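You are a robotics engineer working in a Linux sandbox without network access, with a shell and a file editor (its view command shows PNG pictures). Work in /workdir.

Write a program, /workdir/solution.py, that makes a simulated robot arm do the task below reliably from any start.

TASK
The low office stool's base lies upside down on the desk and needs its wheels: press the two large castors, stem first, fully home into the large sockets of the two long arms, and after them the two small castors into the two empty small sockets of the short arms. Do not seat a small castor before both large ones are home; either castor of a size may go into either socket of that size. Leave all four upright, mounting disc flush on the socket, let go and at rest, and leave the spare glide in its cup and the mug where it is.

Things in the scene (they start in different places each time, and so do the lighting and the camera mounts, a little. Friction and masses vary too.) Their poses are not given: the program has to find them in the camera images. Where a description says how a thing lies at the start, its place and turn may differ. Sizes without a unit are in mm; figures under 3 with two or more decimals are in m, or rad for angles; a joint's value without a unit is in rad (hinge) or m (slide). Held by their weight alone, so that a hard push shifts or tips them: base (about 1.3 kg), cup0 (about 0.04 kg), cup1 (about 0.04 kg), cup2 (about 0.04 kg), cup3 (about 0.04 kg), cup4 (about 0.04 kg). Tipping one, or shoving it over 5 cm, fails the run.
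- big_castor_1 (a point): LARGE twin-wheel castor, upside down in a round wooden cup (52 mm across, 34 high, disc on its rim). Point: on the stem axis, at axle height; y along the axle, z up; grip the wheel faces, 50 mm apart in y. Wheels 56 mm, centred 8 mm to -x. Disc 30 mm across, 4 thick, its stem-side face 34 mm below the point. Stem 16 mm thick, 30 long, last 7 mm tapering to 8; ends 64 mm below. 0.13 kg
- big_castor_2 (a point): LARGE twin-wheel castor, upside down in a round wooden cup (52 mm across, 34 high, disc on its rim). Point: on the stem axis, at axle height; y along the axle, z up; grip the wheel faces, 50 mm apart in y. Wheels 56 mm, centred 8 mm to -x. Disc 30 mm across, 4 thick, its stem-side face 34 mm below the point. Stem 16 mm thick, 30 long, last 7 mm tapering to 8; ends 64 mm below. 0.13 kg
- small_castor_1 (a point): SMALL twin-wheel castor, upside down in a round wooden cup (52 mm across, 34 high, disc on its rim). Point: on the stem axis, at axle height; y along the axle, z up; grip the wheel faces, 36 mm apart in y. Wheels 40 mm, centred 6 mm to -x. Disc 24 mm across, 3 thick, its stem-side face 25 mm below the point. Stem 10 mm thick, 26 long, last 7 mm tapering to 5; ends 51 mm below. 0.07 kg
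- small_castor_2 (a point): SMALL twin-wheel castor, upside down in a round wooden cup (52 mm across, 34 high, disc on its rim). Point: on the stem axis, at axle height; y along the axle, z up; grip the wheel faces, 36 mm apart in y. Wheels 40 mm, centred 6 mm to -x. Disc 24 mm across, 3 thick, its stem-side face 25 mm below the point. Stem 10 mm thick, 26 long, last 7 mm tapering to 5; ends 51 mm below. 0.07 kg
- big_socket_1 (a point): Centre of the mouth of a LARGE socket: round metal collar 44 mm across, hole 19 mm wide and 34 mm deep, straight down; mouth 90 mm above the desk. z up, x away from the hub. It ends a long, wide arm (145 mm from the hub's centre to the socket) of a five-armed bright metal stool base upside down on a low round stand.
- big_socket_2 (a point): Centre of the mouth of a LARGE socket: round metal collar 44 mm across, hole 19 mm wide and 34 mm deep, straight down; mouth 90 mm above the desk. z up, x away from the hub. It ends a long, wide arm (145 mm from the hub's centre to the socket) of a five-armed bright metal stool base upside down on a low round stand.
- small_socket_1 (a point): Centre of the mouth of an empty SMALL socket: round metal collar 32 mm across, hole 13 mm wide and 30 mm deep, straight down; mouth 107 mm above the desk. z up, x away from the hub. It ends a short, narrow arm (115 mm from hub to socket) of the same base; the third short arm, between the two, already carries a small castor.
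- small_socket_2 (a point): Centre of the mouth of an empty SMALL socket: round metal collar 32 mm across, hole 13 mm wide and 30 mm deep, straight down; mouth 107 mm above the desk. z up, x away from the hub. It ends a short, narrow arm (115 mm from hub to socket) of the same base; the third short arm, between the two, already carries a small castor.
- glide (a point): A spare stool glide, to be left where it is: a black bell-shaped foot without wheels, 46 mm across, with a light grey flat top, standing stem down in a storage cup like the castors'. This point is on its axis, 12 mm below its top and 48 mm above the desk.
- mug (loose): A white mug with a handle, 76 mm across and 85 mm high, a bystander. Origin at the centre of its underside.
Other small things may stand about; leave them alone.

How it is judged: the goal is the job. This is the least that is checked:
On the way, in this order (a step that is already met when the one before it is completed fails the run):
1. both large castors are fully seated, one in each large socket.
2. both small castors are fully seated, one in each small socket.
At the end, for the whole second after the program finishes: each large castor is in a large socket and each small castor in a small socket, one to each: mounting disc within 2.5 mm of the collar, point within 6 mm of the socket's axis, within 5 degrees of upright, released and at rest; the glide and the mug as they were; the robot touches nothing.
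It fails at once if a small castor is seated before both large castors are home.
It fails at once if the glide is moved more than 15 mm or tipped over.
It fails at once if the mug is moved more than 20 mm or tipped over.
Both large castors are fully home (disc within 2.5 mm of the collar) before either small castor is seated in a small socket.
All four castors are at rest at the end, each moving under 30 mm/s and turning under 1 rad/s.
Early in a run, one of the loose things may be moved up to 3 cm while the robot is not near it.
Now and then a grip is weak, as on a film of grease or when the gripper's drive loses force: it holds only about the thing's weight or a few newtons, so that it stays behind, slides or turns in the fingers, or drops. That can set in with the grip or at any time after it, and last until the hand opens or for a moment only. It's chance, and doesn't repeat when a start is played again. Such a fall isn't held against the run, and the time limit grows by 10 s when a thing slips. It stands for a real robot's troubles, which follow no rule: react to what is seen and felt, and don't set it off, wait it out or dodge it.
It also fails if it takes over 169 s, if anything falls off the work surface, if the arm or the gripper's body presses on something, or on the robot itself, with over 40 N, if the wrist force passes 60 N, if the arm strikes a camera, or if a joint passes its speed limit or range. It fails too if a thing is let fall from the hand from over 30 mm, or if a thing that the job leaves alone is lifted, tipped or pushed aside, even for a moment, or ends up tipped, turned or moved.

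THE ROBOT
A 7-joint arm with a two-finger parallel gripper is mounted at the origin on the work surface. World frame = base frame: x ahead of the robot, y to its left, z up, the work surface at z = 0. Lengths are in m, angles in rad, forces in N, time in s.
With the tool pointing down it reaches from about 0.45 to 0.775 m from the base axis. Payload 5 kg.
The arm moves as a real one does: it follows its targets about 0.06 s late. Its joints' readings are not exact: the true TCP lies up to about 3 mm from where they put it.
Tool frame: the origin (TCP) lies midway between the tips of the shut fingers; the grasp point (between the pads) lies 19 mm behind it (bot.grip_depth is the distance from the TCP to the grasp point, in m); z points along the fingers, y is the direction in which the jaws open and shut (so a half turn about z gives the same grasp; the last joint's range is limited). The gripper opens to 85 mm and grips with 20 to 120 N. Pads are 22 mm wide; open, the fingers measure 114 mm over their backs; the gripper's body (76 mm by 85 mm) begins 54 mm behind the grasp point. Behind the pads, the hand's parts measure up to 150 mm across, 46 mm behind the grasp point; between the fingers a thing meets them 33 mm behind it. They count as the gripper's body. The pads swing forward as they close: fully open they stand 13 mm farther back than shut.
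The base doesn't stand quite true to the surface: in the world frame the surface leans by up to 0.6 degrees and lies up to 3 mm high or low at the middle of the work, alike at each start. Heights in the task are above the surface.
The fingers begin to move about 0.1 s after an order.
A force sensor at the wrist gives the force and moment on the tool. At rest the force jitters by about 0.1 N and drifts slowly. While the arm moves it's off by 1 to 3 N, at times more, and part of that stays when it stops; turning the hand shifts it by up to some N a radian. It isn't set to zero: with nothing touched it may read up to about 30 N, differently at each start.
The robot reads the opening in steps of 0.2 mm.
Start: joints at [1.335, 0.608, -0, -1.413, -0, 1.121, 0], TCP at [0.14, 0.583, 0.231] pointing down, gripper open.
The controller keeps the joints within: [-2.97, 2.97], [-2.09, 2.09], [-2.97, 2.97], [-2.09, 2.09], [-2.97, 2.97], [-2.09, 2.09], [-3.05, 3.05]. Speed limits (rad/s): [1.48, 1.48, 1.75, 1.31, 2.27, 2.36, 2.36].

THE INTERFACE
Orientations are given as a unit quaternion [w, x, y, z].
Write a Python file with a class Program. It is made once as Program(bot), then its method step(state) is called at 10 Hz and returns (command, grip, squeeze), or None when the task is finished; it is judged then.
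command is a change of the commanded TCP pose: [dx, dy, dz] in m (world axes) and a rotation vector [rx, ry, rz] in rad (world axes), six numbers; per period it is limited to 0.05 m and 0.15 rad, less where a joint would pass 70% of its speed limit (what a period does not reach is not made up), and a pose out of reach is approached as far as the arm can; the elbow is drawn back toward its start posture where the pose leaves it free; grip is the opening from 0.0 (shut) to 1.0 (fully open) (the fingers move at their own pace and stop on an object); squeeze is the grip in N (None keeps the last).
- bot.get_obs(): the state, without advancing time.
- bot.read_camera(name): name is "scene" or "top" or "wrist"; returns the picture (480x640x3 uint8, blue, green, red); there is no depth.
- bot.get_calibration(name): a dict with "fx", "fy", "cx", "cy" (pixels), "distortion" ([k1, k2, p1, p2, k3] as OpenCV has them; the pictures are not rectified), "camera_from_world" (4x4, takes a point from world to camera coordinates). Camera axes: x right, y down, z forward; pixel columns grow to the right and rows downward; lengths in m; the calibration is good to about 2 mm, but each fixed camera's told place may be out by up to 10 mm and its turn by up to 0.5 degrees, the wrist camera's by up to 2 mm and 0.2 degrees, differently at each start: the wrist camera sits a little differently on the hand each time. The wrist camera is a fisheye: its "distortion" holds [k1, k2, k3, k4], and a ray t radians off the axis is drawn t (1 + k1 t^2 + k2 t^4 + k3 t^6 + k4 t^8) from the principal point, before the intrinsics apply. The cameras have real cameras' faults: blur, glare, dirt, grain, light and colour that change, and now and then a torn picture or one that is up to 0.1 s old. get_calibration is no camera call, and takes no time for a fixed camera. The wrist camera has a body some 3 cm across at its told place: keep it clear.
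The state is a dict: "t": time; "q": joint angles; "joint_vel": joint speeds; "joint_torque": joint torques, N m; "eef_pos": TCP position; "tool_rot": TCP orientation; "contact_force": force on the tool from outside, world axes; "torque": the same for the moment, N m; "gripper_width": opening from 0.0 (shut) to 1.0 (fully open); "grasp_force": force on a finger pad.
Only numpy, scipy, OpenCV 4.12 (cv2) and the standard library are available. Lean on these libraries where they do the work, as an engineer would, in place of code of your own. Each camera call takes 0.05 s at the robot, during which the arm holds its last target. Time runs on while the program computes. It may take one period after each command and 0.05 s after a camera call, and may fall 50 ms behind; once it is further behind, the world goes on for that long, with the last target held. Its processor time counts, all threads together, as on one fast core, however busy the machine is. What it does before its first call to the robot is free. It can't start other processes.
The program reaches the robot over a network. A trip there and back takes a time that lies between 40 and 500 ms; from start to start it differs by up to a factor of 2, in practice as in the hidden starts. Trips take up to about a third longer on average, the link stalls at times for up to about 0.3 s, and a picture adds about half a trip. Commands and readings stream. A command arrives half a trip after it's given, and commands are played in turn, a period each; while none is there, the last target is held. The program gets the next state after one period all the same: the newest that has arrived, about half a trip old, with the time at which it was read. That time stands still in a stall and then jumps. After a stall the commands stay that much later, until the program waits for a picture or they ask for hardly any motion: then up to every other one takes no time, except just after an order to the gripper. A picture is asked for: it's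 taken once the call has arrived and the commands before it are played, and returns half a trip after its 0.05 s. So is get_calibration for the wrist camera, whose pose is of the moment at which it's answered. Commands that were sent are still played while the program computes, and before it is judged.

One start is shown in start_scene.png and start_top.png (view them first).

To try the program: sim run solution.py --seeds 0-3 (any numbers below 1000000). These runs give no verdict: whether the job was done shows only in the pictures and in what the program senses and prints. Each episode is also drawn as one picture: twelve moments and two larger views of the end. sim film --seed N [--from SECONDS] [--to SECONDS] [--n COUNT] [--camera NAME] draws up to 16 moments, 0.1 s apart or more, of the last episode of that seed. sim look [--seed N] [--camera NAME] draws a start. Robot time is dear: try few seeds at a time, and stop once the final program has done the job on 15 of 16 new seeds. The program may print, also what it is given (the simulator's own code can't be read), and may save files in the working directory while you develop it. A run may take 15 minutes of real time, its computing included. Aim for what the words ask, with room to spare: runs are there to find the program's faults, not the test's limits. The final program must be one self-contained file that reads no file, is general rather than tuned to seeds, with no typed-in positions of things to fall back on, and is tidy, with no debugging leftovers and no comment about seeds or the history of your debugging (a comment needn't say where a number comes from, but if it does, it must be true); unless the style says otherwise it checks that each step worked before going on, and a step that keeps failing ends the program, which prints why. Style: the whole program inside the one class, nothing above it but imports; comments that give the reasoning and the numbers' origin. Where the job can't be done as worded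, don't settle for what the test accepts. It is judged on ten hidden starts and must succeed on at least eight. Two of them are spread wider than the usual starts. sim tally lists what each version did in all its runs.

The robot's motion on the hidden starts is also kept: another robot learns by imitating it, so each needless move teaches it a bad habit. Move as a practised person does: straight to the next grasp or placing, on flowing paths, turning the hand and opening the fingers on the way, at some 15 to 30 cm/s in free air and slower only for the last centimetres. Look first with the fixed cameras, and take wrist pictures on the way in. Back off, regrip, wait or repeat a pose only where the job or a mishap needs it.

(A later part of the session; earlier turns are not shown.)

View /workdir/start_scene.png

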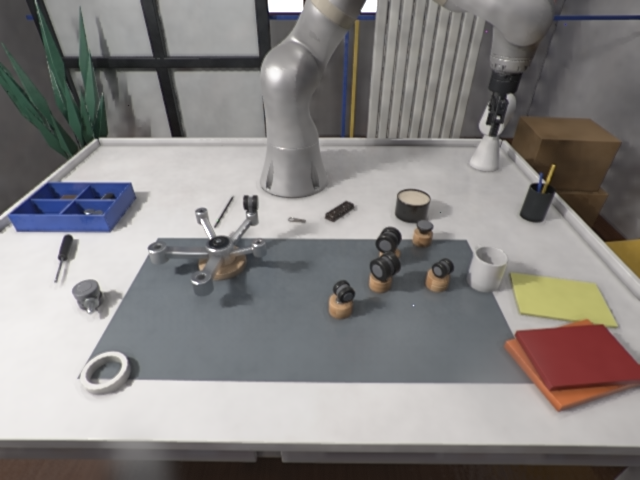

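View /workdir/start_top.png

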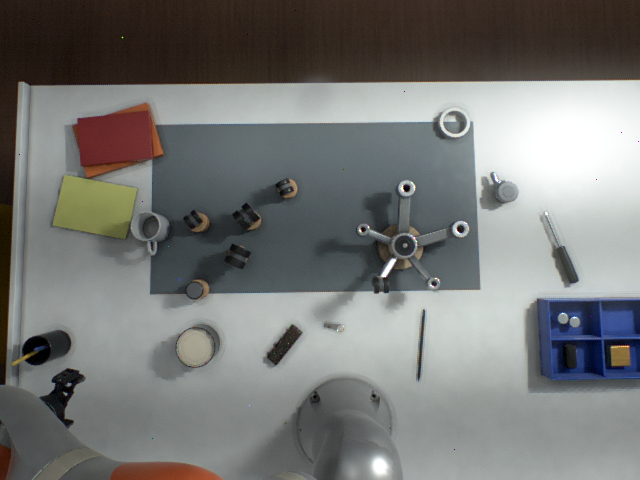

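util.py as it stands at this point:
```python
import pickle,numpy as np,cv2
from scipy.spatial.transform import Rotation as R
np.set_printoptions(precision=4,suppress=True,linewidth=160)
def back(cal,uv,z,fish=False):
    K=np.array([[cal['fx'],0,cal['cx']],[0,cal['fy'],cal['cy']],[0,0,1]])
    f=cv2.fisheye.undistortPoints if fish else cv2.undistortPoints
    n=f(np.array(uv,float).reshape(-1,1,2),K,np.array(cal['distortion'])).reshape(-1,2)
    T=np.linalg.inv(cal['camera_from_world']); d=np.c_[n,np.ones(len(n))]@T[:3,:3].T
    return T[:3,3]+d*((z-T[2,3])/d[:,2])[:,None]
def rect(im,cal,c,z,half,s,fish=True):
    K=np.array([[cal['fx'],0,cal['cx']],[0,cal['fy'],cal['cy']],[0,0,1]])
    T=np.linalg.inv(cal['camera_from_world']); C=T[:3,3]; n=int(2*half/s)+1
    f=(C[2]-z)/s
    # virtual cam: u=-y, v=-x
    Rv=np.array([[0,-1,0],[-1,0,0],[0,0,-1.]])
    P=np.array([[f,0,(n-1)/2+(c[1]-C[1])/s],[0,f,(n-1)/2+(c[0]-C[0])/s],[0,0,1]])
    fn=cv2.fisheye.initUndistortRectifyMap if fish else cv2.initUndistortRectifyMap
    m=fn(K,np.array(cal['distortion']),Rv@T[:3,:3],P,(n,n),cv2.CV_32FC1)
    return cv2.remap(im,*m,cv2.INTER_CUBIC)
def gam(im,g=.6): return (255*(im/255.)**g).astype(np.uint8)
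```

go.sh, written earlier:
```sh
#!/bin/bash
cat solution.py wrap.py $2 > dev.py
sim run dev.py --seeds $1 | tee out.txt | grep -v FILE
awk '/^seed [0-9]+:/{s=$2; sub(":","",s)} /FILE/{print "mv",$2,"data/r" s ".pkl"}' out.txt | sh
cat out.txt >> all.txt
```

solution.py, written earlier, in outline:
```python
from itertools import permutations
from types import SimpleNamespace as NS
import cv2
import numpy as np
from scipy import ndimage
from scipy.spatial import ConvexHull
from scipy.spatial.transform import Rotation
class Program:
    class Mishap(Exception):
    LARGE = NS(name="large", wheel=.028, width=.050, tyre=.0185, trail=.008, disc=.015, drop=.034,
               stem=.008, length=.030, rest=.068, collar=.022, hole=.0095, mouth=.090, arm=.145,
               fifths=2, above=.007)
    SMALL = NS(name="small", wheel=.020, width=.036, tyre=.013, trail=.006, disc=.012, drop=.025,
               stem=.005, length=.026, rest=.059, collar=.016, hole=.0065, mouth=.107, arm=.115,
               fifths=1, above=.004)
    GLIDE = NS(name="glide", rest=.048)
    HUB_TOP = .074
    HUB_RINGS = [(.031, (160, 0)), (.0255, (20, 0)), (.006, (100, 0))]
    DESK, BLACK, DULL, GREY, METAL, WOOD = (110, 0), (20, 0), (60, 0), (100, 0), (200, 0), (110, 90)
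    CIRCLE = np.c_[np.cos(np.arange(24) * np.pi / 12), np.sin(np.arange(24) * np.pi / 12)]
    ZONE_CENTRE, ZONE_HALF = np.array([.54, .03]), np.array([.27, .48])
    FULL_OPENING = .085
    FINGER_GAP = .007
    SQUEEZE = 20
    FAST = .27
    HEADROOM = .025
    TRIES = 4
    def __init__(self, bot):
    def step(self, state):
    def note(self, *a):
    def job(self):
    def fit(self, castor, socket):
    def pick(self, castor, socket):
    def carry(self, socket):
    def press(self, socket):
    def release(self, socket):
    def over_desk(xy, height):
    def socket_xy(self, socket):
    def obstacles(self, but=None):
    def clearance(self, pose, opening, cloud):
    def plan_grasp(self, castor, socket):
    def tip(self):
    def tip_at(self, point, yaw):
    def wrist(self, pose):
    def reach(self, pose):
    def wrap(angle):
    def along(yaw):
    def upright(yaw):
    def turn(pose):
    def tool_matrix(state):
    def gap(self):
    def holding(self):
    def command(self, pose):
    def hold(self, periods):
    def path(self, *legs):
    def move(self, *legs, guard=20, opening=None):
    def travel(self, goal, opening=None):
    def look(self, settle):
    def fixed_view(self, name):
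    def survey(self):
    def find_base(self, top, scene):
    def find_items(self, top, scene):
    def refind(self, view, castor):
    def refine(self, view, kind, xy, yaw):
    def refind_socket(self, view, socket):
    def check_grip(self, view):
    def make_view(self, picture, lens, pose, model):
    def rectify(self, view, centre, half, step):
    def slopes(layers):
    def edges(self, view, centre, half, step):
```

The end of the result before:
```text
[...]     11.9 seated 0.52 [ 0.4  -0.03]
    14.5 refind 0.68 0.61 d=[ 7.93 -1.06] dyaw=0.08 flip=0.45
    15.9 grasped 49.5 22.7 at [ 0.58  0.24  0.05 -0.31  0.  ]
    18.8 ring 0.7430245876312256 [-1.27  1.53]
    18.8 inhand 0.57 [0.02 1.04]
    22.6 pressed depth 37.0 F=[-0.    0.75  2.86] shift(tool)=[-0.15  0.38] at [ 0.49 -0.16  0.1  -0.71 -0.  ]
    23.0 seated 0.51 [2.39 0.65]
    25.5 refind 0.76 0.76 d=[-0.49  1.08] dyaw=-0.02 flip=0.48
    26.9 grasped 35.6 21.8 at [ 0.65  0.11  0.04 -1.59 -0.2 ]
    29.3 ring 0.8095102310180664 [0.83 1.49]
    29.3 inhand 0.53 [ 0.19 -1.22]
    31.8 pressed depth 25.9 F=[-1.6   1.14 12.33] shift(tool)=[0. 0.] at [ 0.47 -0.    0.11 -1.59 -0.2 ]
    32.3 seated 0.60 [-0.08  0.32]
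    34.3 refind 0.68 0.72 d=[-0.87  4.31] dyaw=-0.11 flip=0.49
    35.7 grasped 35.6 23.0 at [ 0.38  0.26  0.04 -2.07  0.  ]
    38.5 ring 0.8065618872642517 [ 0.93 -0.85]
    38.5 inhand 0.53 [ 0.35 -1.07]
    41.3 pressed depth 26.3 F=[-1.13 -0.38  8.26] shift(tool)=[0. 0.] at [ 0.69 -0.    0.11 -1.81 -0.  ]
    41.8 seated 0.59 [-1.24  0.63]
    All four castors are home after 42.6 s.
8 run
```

```bash
cd /workdir; cat > t6.py <<'E'
from util import *
ims=[]
for s,t0,t1 in [(4,5,13.5),(6,5,13.5),(6,27,34.5),(8,34.8,43.5),(11,15.8,23.1)]:
    log,pics,notes=pickle.load(open(f'data/r{s}.pkl','rb'))
    print(s,'grasp force',[round(st['grasp_force'],1) for st,p,o in log if t0<st['t']<t1][::4])
    print('  width',[round(st['gripper_width']*85,1) for st,p,o in log if t0<st['t']<t1][::4])
    print('  ',[(round(a[0]*1000,1),*a[1].round(1).tolist()) for t,tag,a in notes if tag=='press' and t0<t<t1 and a[0]>-.003][::2].__repr__().replace('np.float64',''))
    ims.append(np.vstack([gam(cv2.resize(p[1][200:360,235:395],None,fx=2.4,fy=2.4,interpolation=cv2.INTER_CUBIC),.5) for p in pics if t0+1<p[0]<t1]))
cv2.imwrite('m.png',np.hstack(ims))
E
python3 t6.py; sim film --seed 4 --from 11 --to 15 --n 8
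```

View /workdir/m.png

```text
4 grasp force [0.0, 22.3, 17.4, 17.4, 17.4, 17.4, 17.5, 17.4, 17.4, 17.4, 17.4, 17.4, 17.4, 17.4, 17.4, 17.4, 17.4, 17.0, 17.0, 16.9, 0.0]
  width [64.0, 49.5, 49.7, 49.7, 49.7, 49.7, 49.7, 49.7, 49.7, 49.7, 49.7, 49.7, 49.7, 49.7, 49.7, 49.7, 49.7, 49.7, 49.7, 49.7, 64.0]
   [((-0.9), -0.1, 1.4, 0.3), ((4.5), -0.9, 1.0, 0.4), ((12.7), -0.5, 0.6, -0.1), ((22.0), -0.2, 0.1, -0.5), ((26.0), -0.6, 1.2, 0.4), ((27.0), -0.6, 1.0, 0.1), ((28.2), -0.8, 1.2, 0.1), ((29.4), -0.6, 0.9, 0.0), ((30.5), -0.1, 0.8, 2.8), ((31.7), -0.1, 0.6, 2.8), ((32.9), -0.4, 1.0, 2.6), ((34.1), -0.2, 1.0, 3.0), ((35.3), -0.2, 1.3, 2.6), ((36.5), -0.3, 0.6, 3.0)]
6 grasp force [0.0, 23.4, 23.4, 23.4, 23.4, 23.4, 23.4, 23.4, 23.4, 23.4, 23.4, 23.4, 23.4, 23.4, 23.4, 23.4, 23.4, 23.8, 23.8, 23.8, 0.0]
  width [64.0, 49.5, 49.5, 49.5, 49.5, 49.5, 49.5, 49.5, 49.5, 49.5, 49.5, 49.5, 49.5, 49.5, 49.5, 49.5, 49.5, 49.5, 49.5, 49.5, 52.0]
   [((-0.8), -0.3, -0.4, -0.1), ((4.8), -0.3, 0.5, 0.1), ((12.8), -0.9, -0.4, -0.7), ((21.9), -0.6, -0.0, -0.5), ((26.1), -0.6, -0.2, 0.1), ((27.0), -0.7, -0.2, 0.1), ((28.2), -0.5, -0.1, 0.3), ((29.4), -0.3, -0.2, -0.1), ((30.5), -0.6, -0.1, 3.6), ((31.6), -0.7, -0.0, 3.5), ((32.8), -0.5, -0.5, 3.1), ((34.0), -0.3, -0.1, 3.7), ((35.2), -0.3, -0.4, 3.3), ((36.4), -0.5, -0.0, 3.4)]
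6 grasp force [0.0, 14.0, 12.2, 12.2, 12.2, 12.2, 12.2, 12.2, 12.2, 12.2, 12.2, 12.2, 12.2, 12.2, 12.2, 12.2, 12.2, 12.2]
  width [47.5, 35.6, 35.6, 35.6, 35.6, 35.6, 35.6, 35.6, 35.6, 35.6, 35.6, 35.6, 35.6, 35.6, 35.6, 35.6, 35.6, 35.6]
   [((-2.7), -0.0, 0.3, 0.1), ((2.5), -0.4, 0.5, 0.2), ((9.3), -0.9, 0.1, -0.1), ((17.9), -1.0, 0.2, 0.2), ((22.0), -0.7, 0.5, 0.4), ((23.0), -0.7, 0.4, 0.6), ((24.2), -0.5, 0.4, 0.8), ((25.4), -0.7, 0.6, 0.6), ((26.6), -0.3, 0.6, 2.5), ((27.7), -0.5, 0.9, 2.7), ((28.9), -0.4, 0.6, 2.5), ((30.1), -0.6, 0.3, 2.8), ((31.3), -0.3, -0.1, 3.0), ((32.5), -0.3, 0.3, 3.0)]
8 grasp force [0.0, 10.8, 10.3, 10.3, 10.3, 10.3, 10.3, 10.3, 10.3, 10.3, 10.3, 10.3, 10.3, 10.3, 10.3, 10.3, 10.3, 10.3, 10.3, 10.3, 0.0]
  width [47.5, 35.6, 35.8, 35.8, 35.8, 35.8, 35.8, 35.8, 35.8, 35.8, 35.8, 35.8, 35.8, 35.8, 35.8, 35.8, 35.8, 35.8, 35.8, 35.8, 46.4]
   [((-2.6), -0.1, 0.4, 0.4), ((2.6), -0.2, 0.9, 0.4), ((9.4), -0.5, 0.4, 0.8), ((18.0), -0.4, 0.4, -0.2), ((22.0), -0.8, 0.3, 0.4), ((22.6), -0.7, 0.4, 0.4), ((23.4), -0.4, 0.1, 0.4), ((24.4), -0.3, 0.4, 0.6), ((25.2), -0.2, 0.4, 0.1), ((26.1), -0.1, 0.2, 1.7), ((26.9), -0.1, 0.3, 2.1), ((27.9), -0.7, 0.3, 2.2), ((28.7), -0.6, 0.3, 1.8), ((29.3), -0.5, 0.2, 1.9), ((30.3), -0.7, 0.7, 2.0), ((31.1), -0.4, 0.5, 2.1), ((31.7), -0.9, 0.5, 2.2), ((32.7), -0.6, 0.4, 2.1), ((33.5), -0.4, 0.4, 2.1)]
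11 grasp force [22.7, 22.5, 19.1, 19.1, 19.1, 19.1, 19.1, 19.1, 19.1, 19.1, 19.1, 19.1, 19.1, 19.1, 18.6, 18.6, 18.6, 0.0]
  width [49.5, 49.5, 49.5, 49.5, 49.5, 49.5, 49.5, 49.5, 49.5, 49.5, 49.5, 49.5, 49.5, 49.5, 49.5, 49.5, 49.5, 63.7]
   [((-1.2), -0.5, 0.0, 0.2), ((4.5), -0.9, -0.2, 0.6), ((12.5), 0.9, 2.2, 1.2), ((21.6), 0.4, 1.5, 0.1), ((25.9), 0.0, 1.2, 0.9), ((26.9), -0.2, 0.7, 0.6), ((28.1), -0.5, 1.0, 0.8), ((29.3), 0.3, 1.0, 0.8), ((30.5), 0.1, 0.6, 3.0), ((31.6), -0.6, 1.0, 3.0), ((32.8), -0.5, 0.8, 3.0), ((34.0), -0.2, 0.7, 2.9), ((35.3), -0.2, 0.9, 2.6), ((36.4), 0.2, 0.9, 2.9)]
picture: /workdir/pics/part_0_4.png
```

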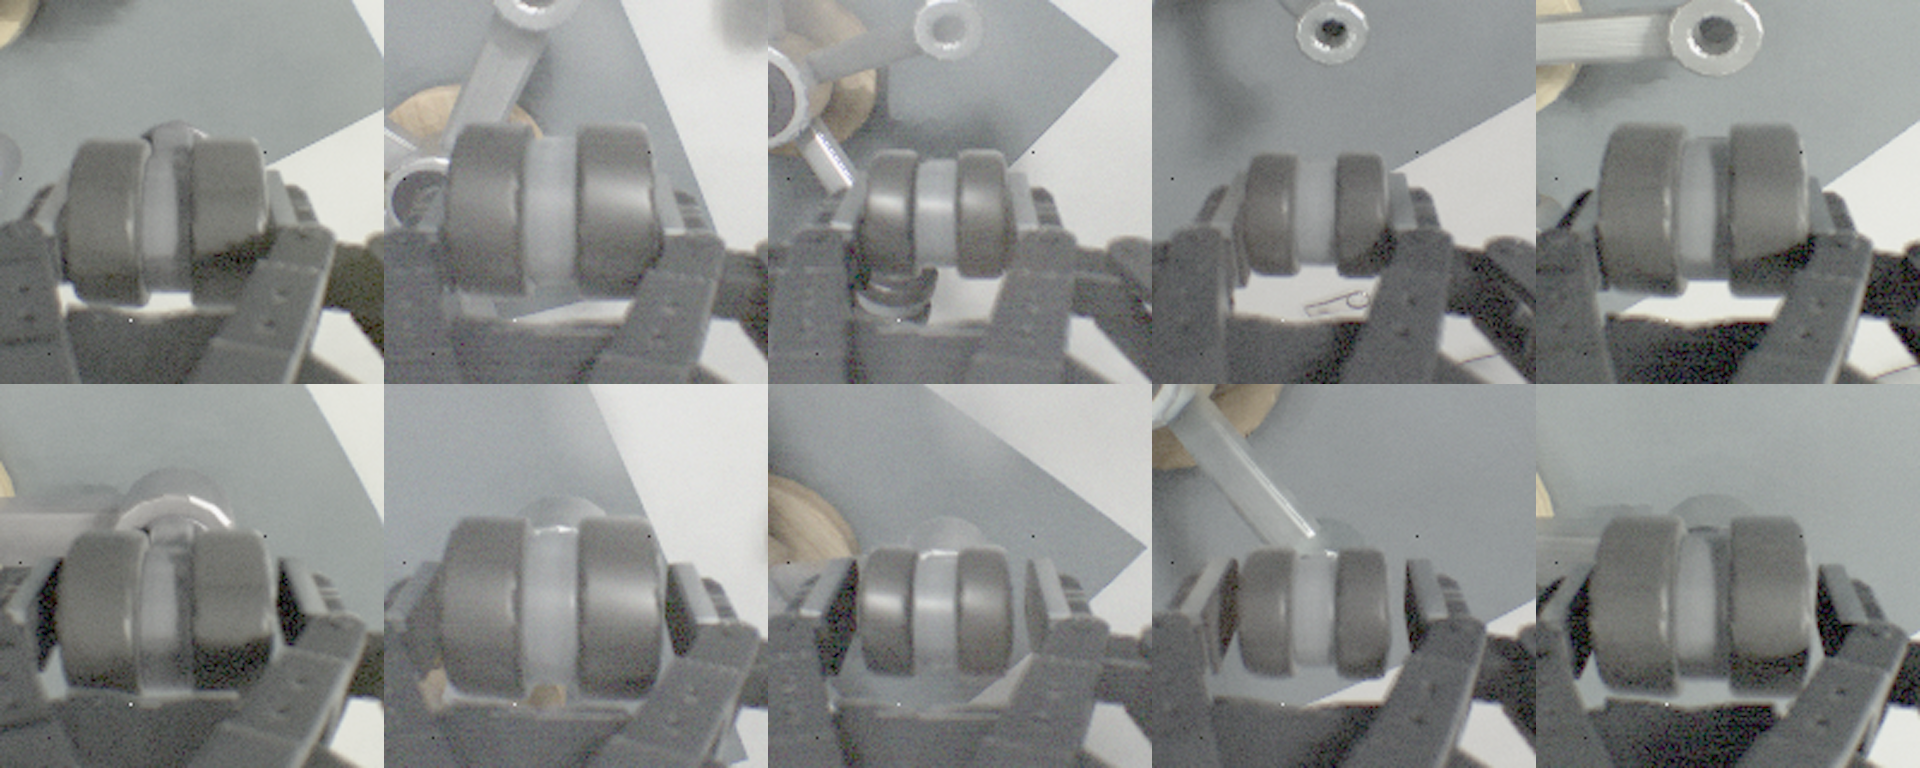

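```bash
cd /workdir; cat > drop.py <<'E'
Dev=Program
class Program(Dev):
    def fit(s,castor,socket):
        yield from s.pick(castor,socket)
        g=s.carry(socket); n=np.random.default_rng(int(castor.xy[0]*1e4)).integers(9,17)
        try:
            for i,c in enumerate(g):
                yield c
                if i==n: s.opening=castor.kind.width+.006; s.held=None; break
        except s.Mishap: pass
        p=s.pose.copy(); print('dropped at',p)
        yield from s.hold(5); s.items.remove(castor)
        p[2]=.25; p[3]=-1.; p[:2]-=.08*s.along(p[3]); s.opening=.085
        yield from s.move((p,.2)); yield from s.look(3); s.fixed_view('top')
E
./go.sh 20-22 drop.py | grep -E "seed|peaks|dropped|Stop"; python3 -c "
from util import *
rows=[]
for s in (20,21,22):
    log,pics,notes=pickle.load(open(f'data/r{s}.pkl','rb'))
    rows.append(np.hstack([gam(cv2.resize(p[1][90:330,170:470],None,fx=1.6,fy=1.6,interpolation=cv2.INTER_CUBIC),.7) for p in pics[3::3]][:4]))
cv2.imwrite('m.png',np.vstack(rows))"
```

View /workdir/m.png

```text
seed 20: ran (31.78 s, 1.6 s of it while the program computed)
  peaks (forces smoothed over 0.04 s; joint_speed as a share of its limit): {'wrist_N': 7.24, 'joint_speed': 0.57}
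    dropped at [ 0.58  0.17  0.17  0.65 -0.  ]
    dropped at [ 0.71  0.03  0.17 -2.28  0.  ]
    dropped at [ 0.56 -0.11  0.17 -1.43  0.  ]
    dropped at [ 0.51  0.09  0.16 -1.68  0.  ]
seed 21: ran (34.03 s, 1.37 s of it while the program computed)
  peaks (forces smoothed over 0.04 s; joint_speed as a share of its limit): {'wrist_N': 6.92, 'joint_speed': 0.54}
    dropped at [0.52 0.04 0.21 1.73 0.  ]
    dropped at [0.61 0.06 0.18 0.14 0.  ]
    dropped at [ 0.51 -0.07  0.21 -2.39 -0.  ]
    dropped at [ 0.41  0.06  0.15 -0.53  0.  ]
seed 22: ran (34.13 s, 1.6 s of it while the program computed)
  peaks (forces smoothed over 0.04 s; joint_speed as a share of its limit): {'wrist_N': 6.97, 'joint_speed': 0.55}
    dropped at [ 0.63 -0.    0.16 -0.02  0.  ]
    dropped at [ 0.66 -0.04  0.17 -2.14  0.  ]
    dropped at [0.48 0.1  0.14 0.02 0.  ]
    dropped at [ 0.57  0.05  0.15  0.05 -0.  ]
seed 20 drawn, picture: /workdir/pics/film_35_20.png
seed 21 drawn, picture: /workdir/pics/film_35_21.png
seed 22 drawn, picture: /workdir/pics/film_35_22.png
```

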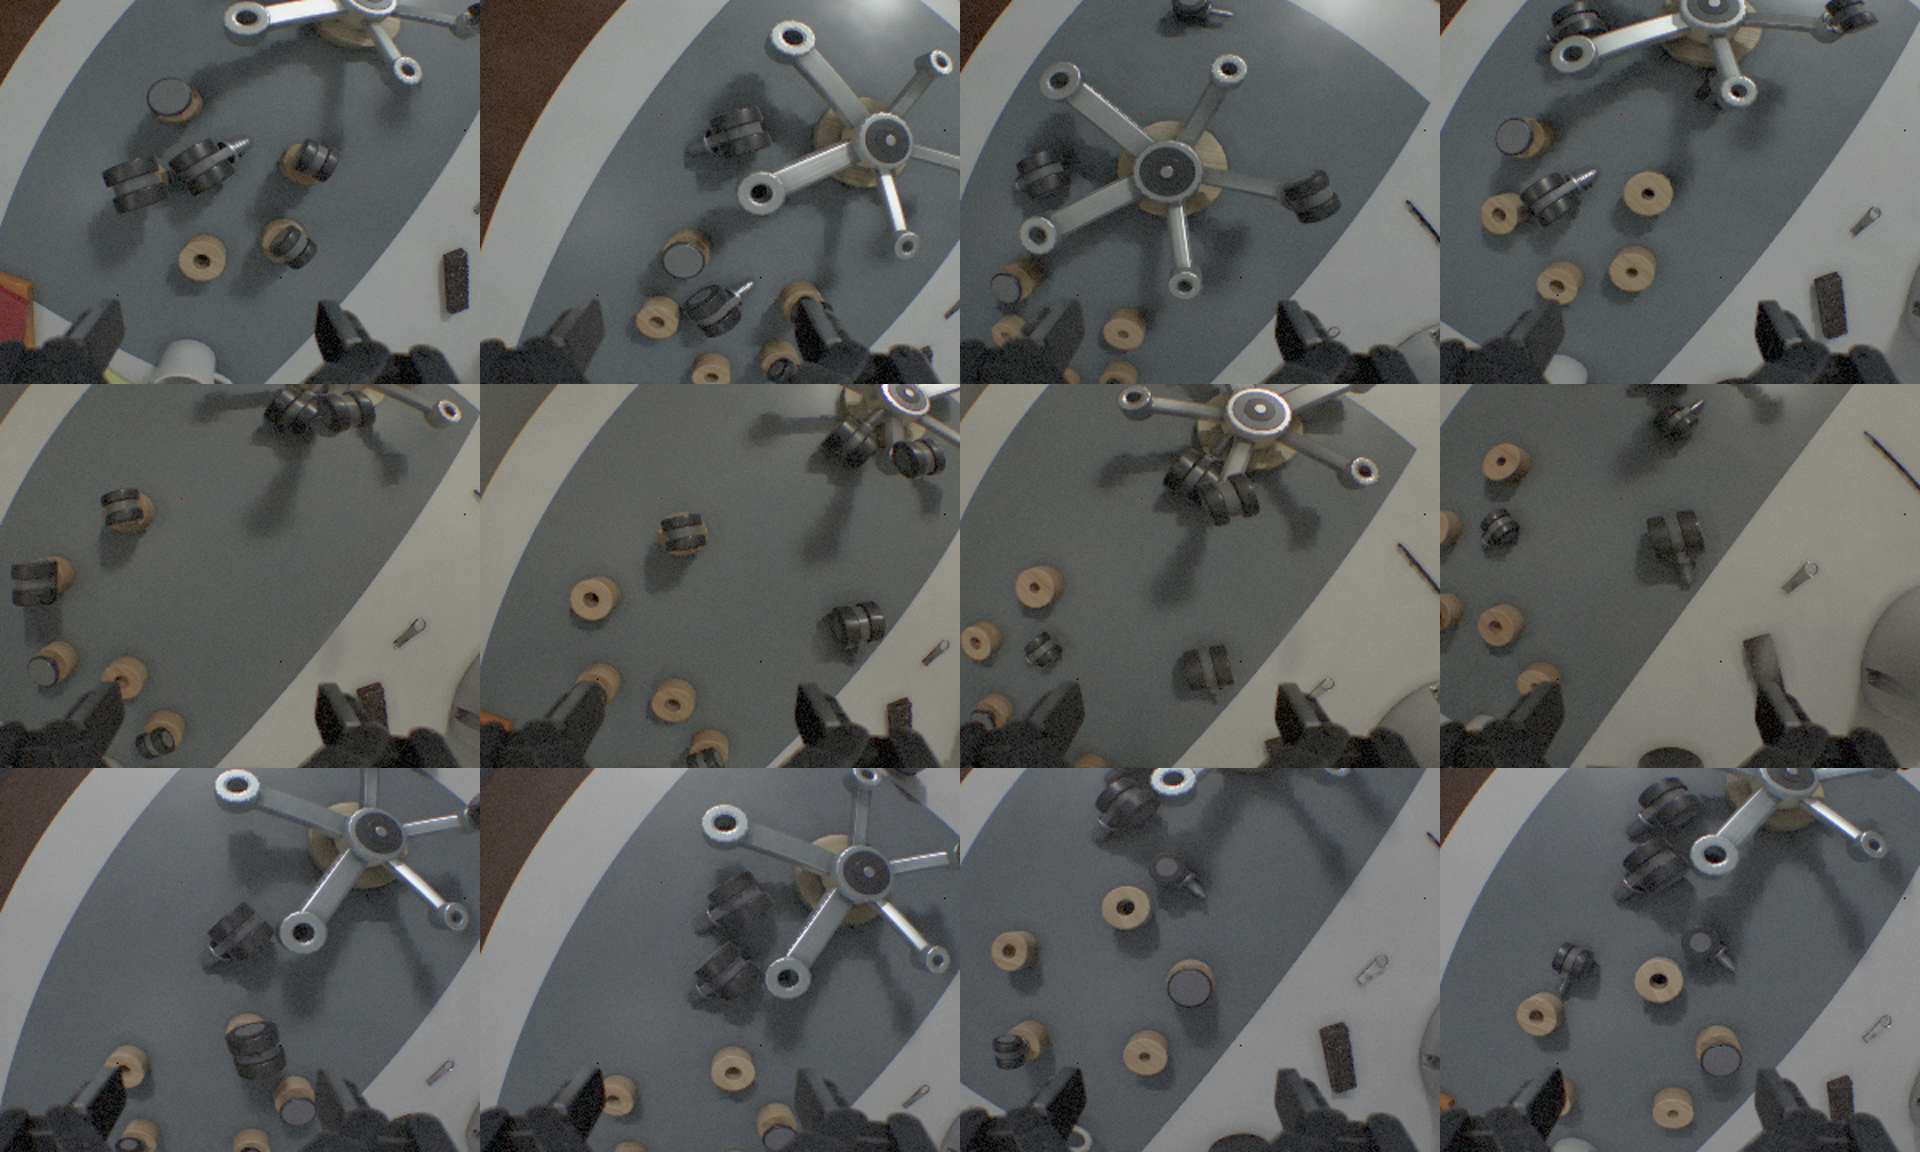

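```bash
cd /workdir; cat > t7.py <<'E'
from util import *; from solution import *; from scipy.optimize import brentq; import time
class Q(Program):
    stem=(170,0); neck=(100,0)
    def lying(s,kind):
        pts=np.vstack([s.drum(kind.disc,-kind.drop,-kind.drop),s.drum(kind.stem,.007-kind.drop-kind.length,-kind.drop),s.drum(kind.stem/2,-kind.drop-kind.length,-kind.drop)])+[kind.trail,0,0]
        out=[]
        for sg in (1,-1):
            a=brentq(lambda a:R.from_rotvec([0,a,0]).apply(pts)[:,2].min()+kind.wheel,sg*.5,sg*1.7)
            out.append(R.from_euler('ZY',[np.pi*(sg>0),a]))
        return out
    def sc(s,view,kind,xy,reach,step,turns):
        c=s.over_desk(xy,kind.wheel); eye=view.eye-c; D=[]
        for t in turns:
            m=t.as_matrix(); parts=s.shape(kind,eye@m[:,1],False)
            stem=np.vstack([s.drum(kind.stem,.007-kind.drop-kind.length,-kind.drop),s.drum(kind.stem/2,-kind.drop-kind.length,-kind.drop)])
            parts=[(stem,s.stem),(parts[0][0],s.stem),(s.drum(kind.width/2-kind.tyre,-kind.drop+.004,0),s.neck)]+parts[1:]
            D.append(s.draw([(p+[kind.trail,0,0],c_) for p,c_ in parts],eye,step,m))
        return s.match(view,c,reach,step,D)
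P=Q(None)
for k in (P.LARGE,P.SMALL): print([t.apply([0,0,-1]) for t in P.lying(k)])
ims=[]
for s,i,uv,k in [(20,0,(200,165),'L'),(20,1,(738,130),'L'),(20,2,(1190,12),'S'),(21,1,(860,622),'L'),(21,3,(1675,535),'L'),(21,3,(1500,525),'S'),(21,3,(1677,420),'S'),(22,0,(240,930),'L'),(22,1,(725,970),'L'),(22,3,(1572,960),'S'),(21,2,(1043,648),'S'),(20,3,(1548,198),'L')]:
    log,pics,notes=pickle.load(open(f'data/r{s}.pkl','rb')); _,im,cal,_=pics[3+3*i]; kind=P.LARGE if k=='L' else P.SMALL
    xy=back(cal,[[uv[0]%480/1.6+170,uv[1]%384/1.6+90]],kind.wheel,True)[0,:2]
    v=P.make_view(im,cal,np.linalg.inv(cal['camera_from_world']),cv2.fisheye)
    res=[]
    for b in P.lying(kind):
        m=P.sc(v,kind,xy,.012,.0015,[y*b for y in P.yaws(48)]); bb=m.max(axis=(1,2)); j=bb.argmax(); res.append((bb[j],j*7.5,bb[(np.arange(-2,3)+j+24)%48].max()))
    print(s,i,k,np.round(res,2).tolist())
    a=gam(rect(im,cal,xy,kind.wheel,.075,.0004),.55); y=np.radians(max(res)[1]); cv2.line(a,(187,187),(int(187-60*np.sin(y)),int(187-60*np.cos(y))),(0,0,255)); ims.append(a)
cv2.imwrite('m.png',np.vstack([np.hstack(ims[i*4:i*4+4]) for i in range(3)]))
E
python3 t7.py
```

View /workdir/m.png

```text
[array([ 0.9879, -0.    , -0.1553]), array([ 0.871 ,  0.    , -0.4912])]
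[array([ 0.9966, -0.    , -0.0825]), array([ 0.8913,  0.    , -0.4533])]
20 0 L [[0.4, 247.5, 0.38], [0.39, 67.5, 0.39]]
20 1 L [[0.27, 45.0, 0.27], [0.29, 232.5, 0.23]]
20 2 S [[0.4, 307.5, 0.33], [0.43, 307.5, 0.33]]
21 1 L [[0.48, 315.0, 0.48], [0.49, 135.0, 0.48]]
21 3 L [[0.54, 135.0, 0.52], [0.52, 315.0, 0.49]]
21 3 S [[0.52, 67.5, 0.49], [0.5, 247.5, 0.49]]
21 3 S [[0.48, 262.5, 0.44], [0.44, 82.5, 0.44]]
22 0 L [[0.45, 255.0, 0.43], [0.44, 255.0, 0.4]]
22 1 L [[0.32, 67.5, 0.3], [0.32, 255.0, 0.29]]
22 3 S [[0.48, 97.5, 0.43], [0.45, 90.0, 0.43]]
21 2 S [[0.55, 67.5, 0.5], [0.55, 67.5, 0.49]]
20 3 L [[0.44, 247.5, 0.37], [0.43, 247.5, 0.41]]
```

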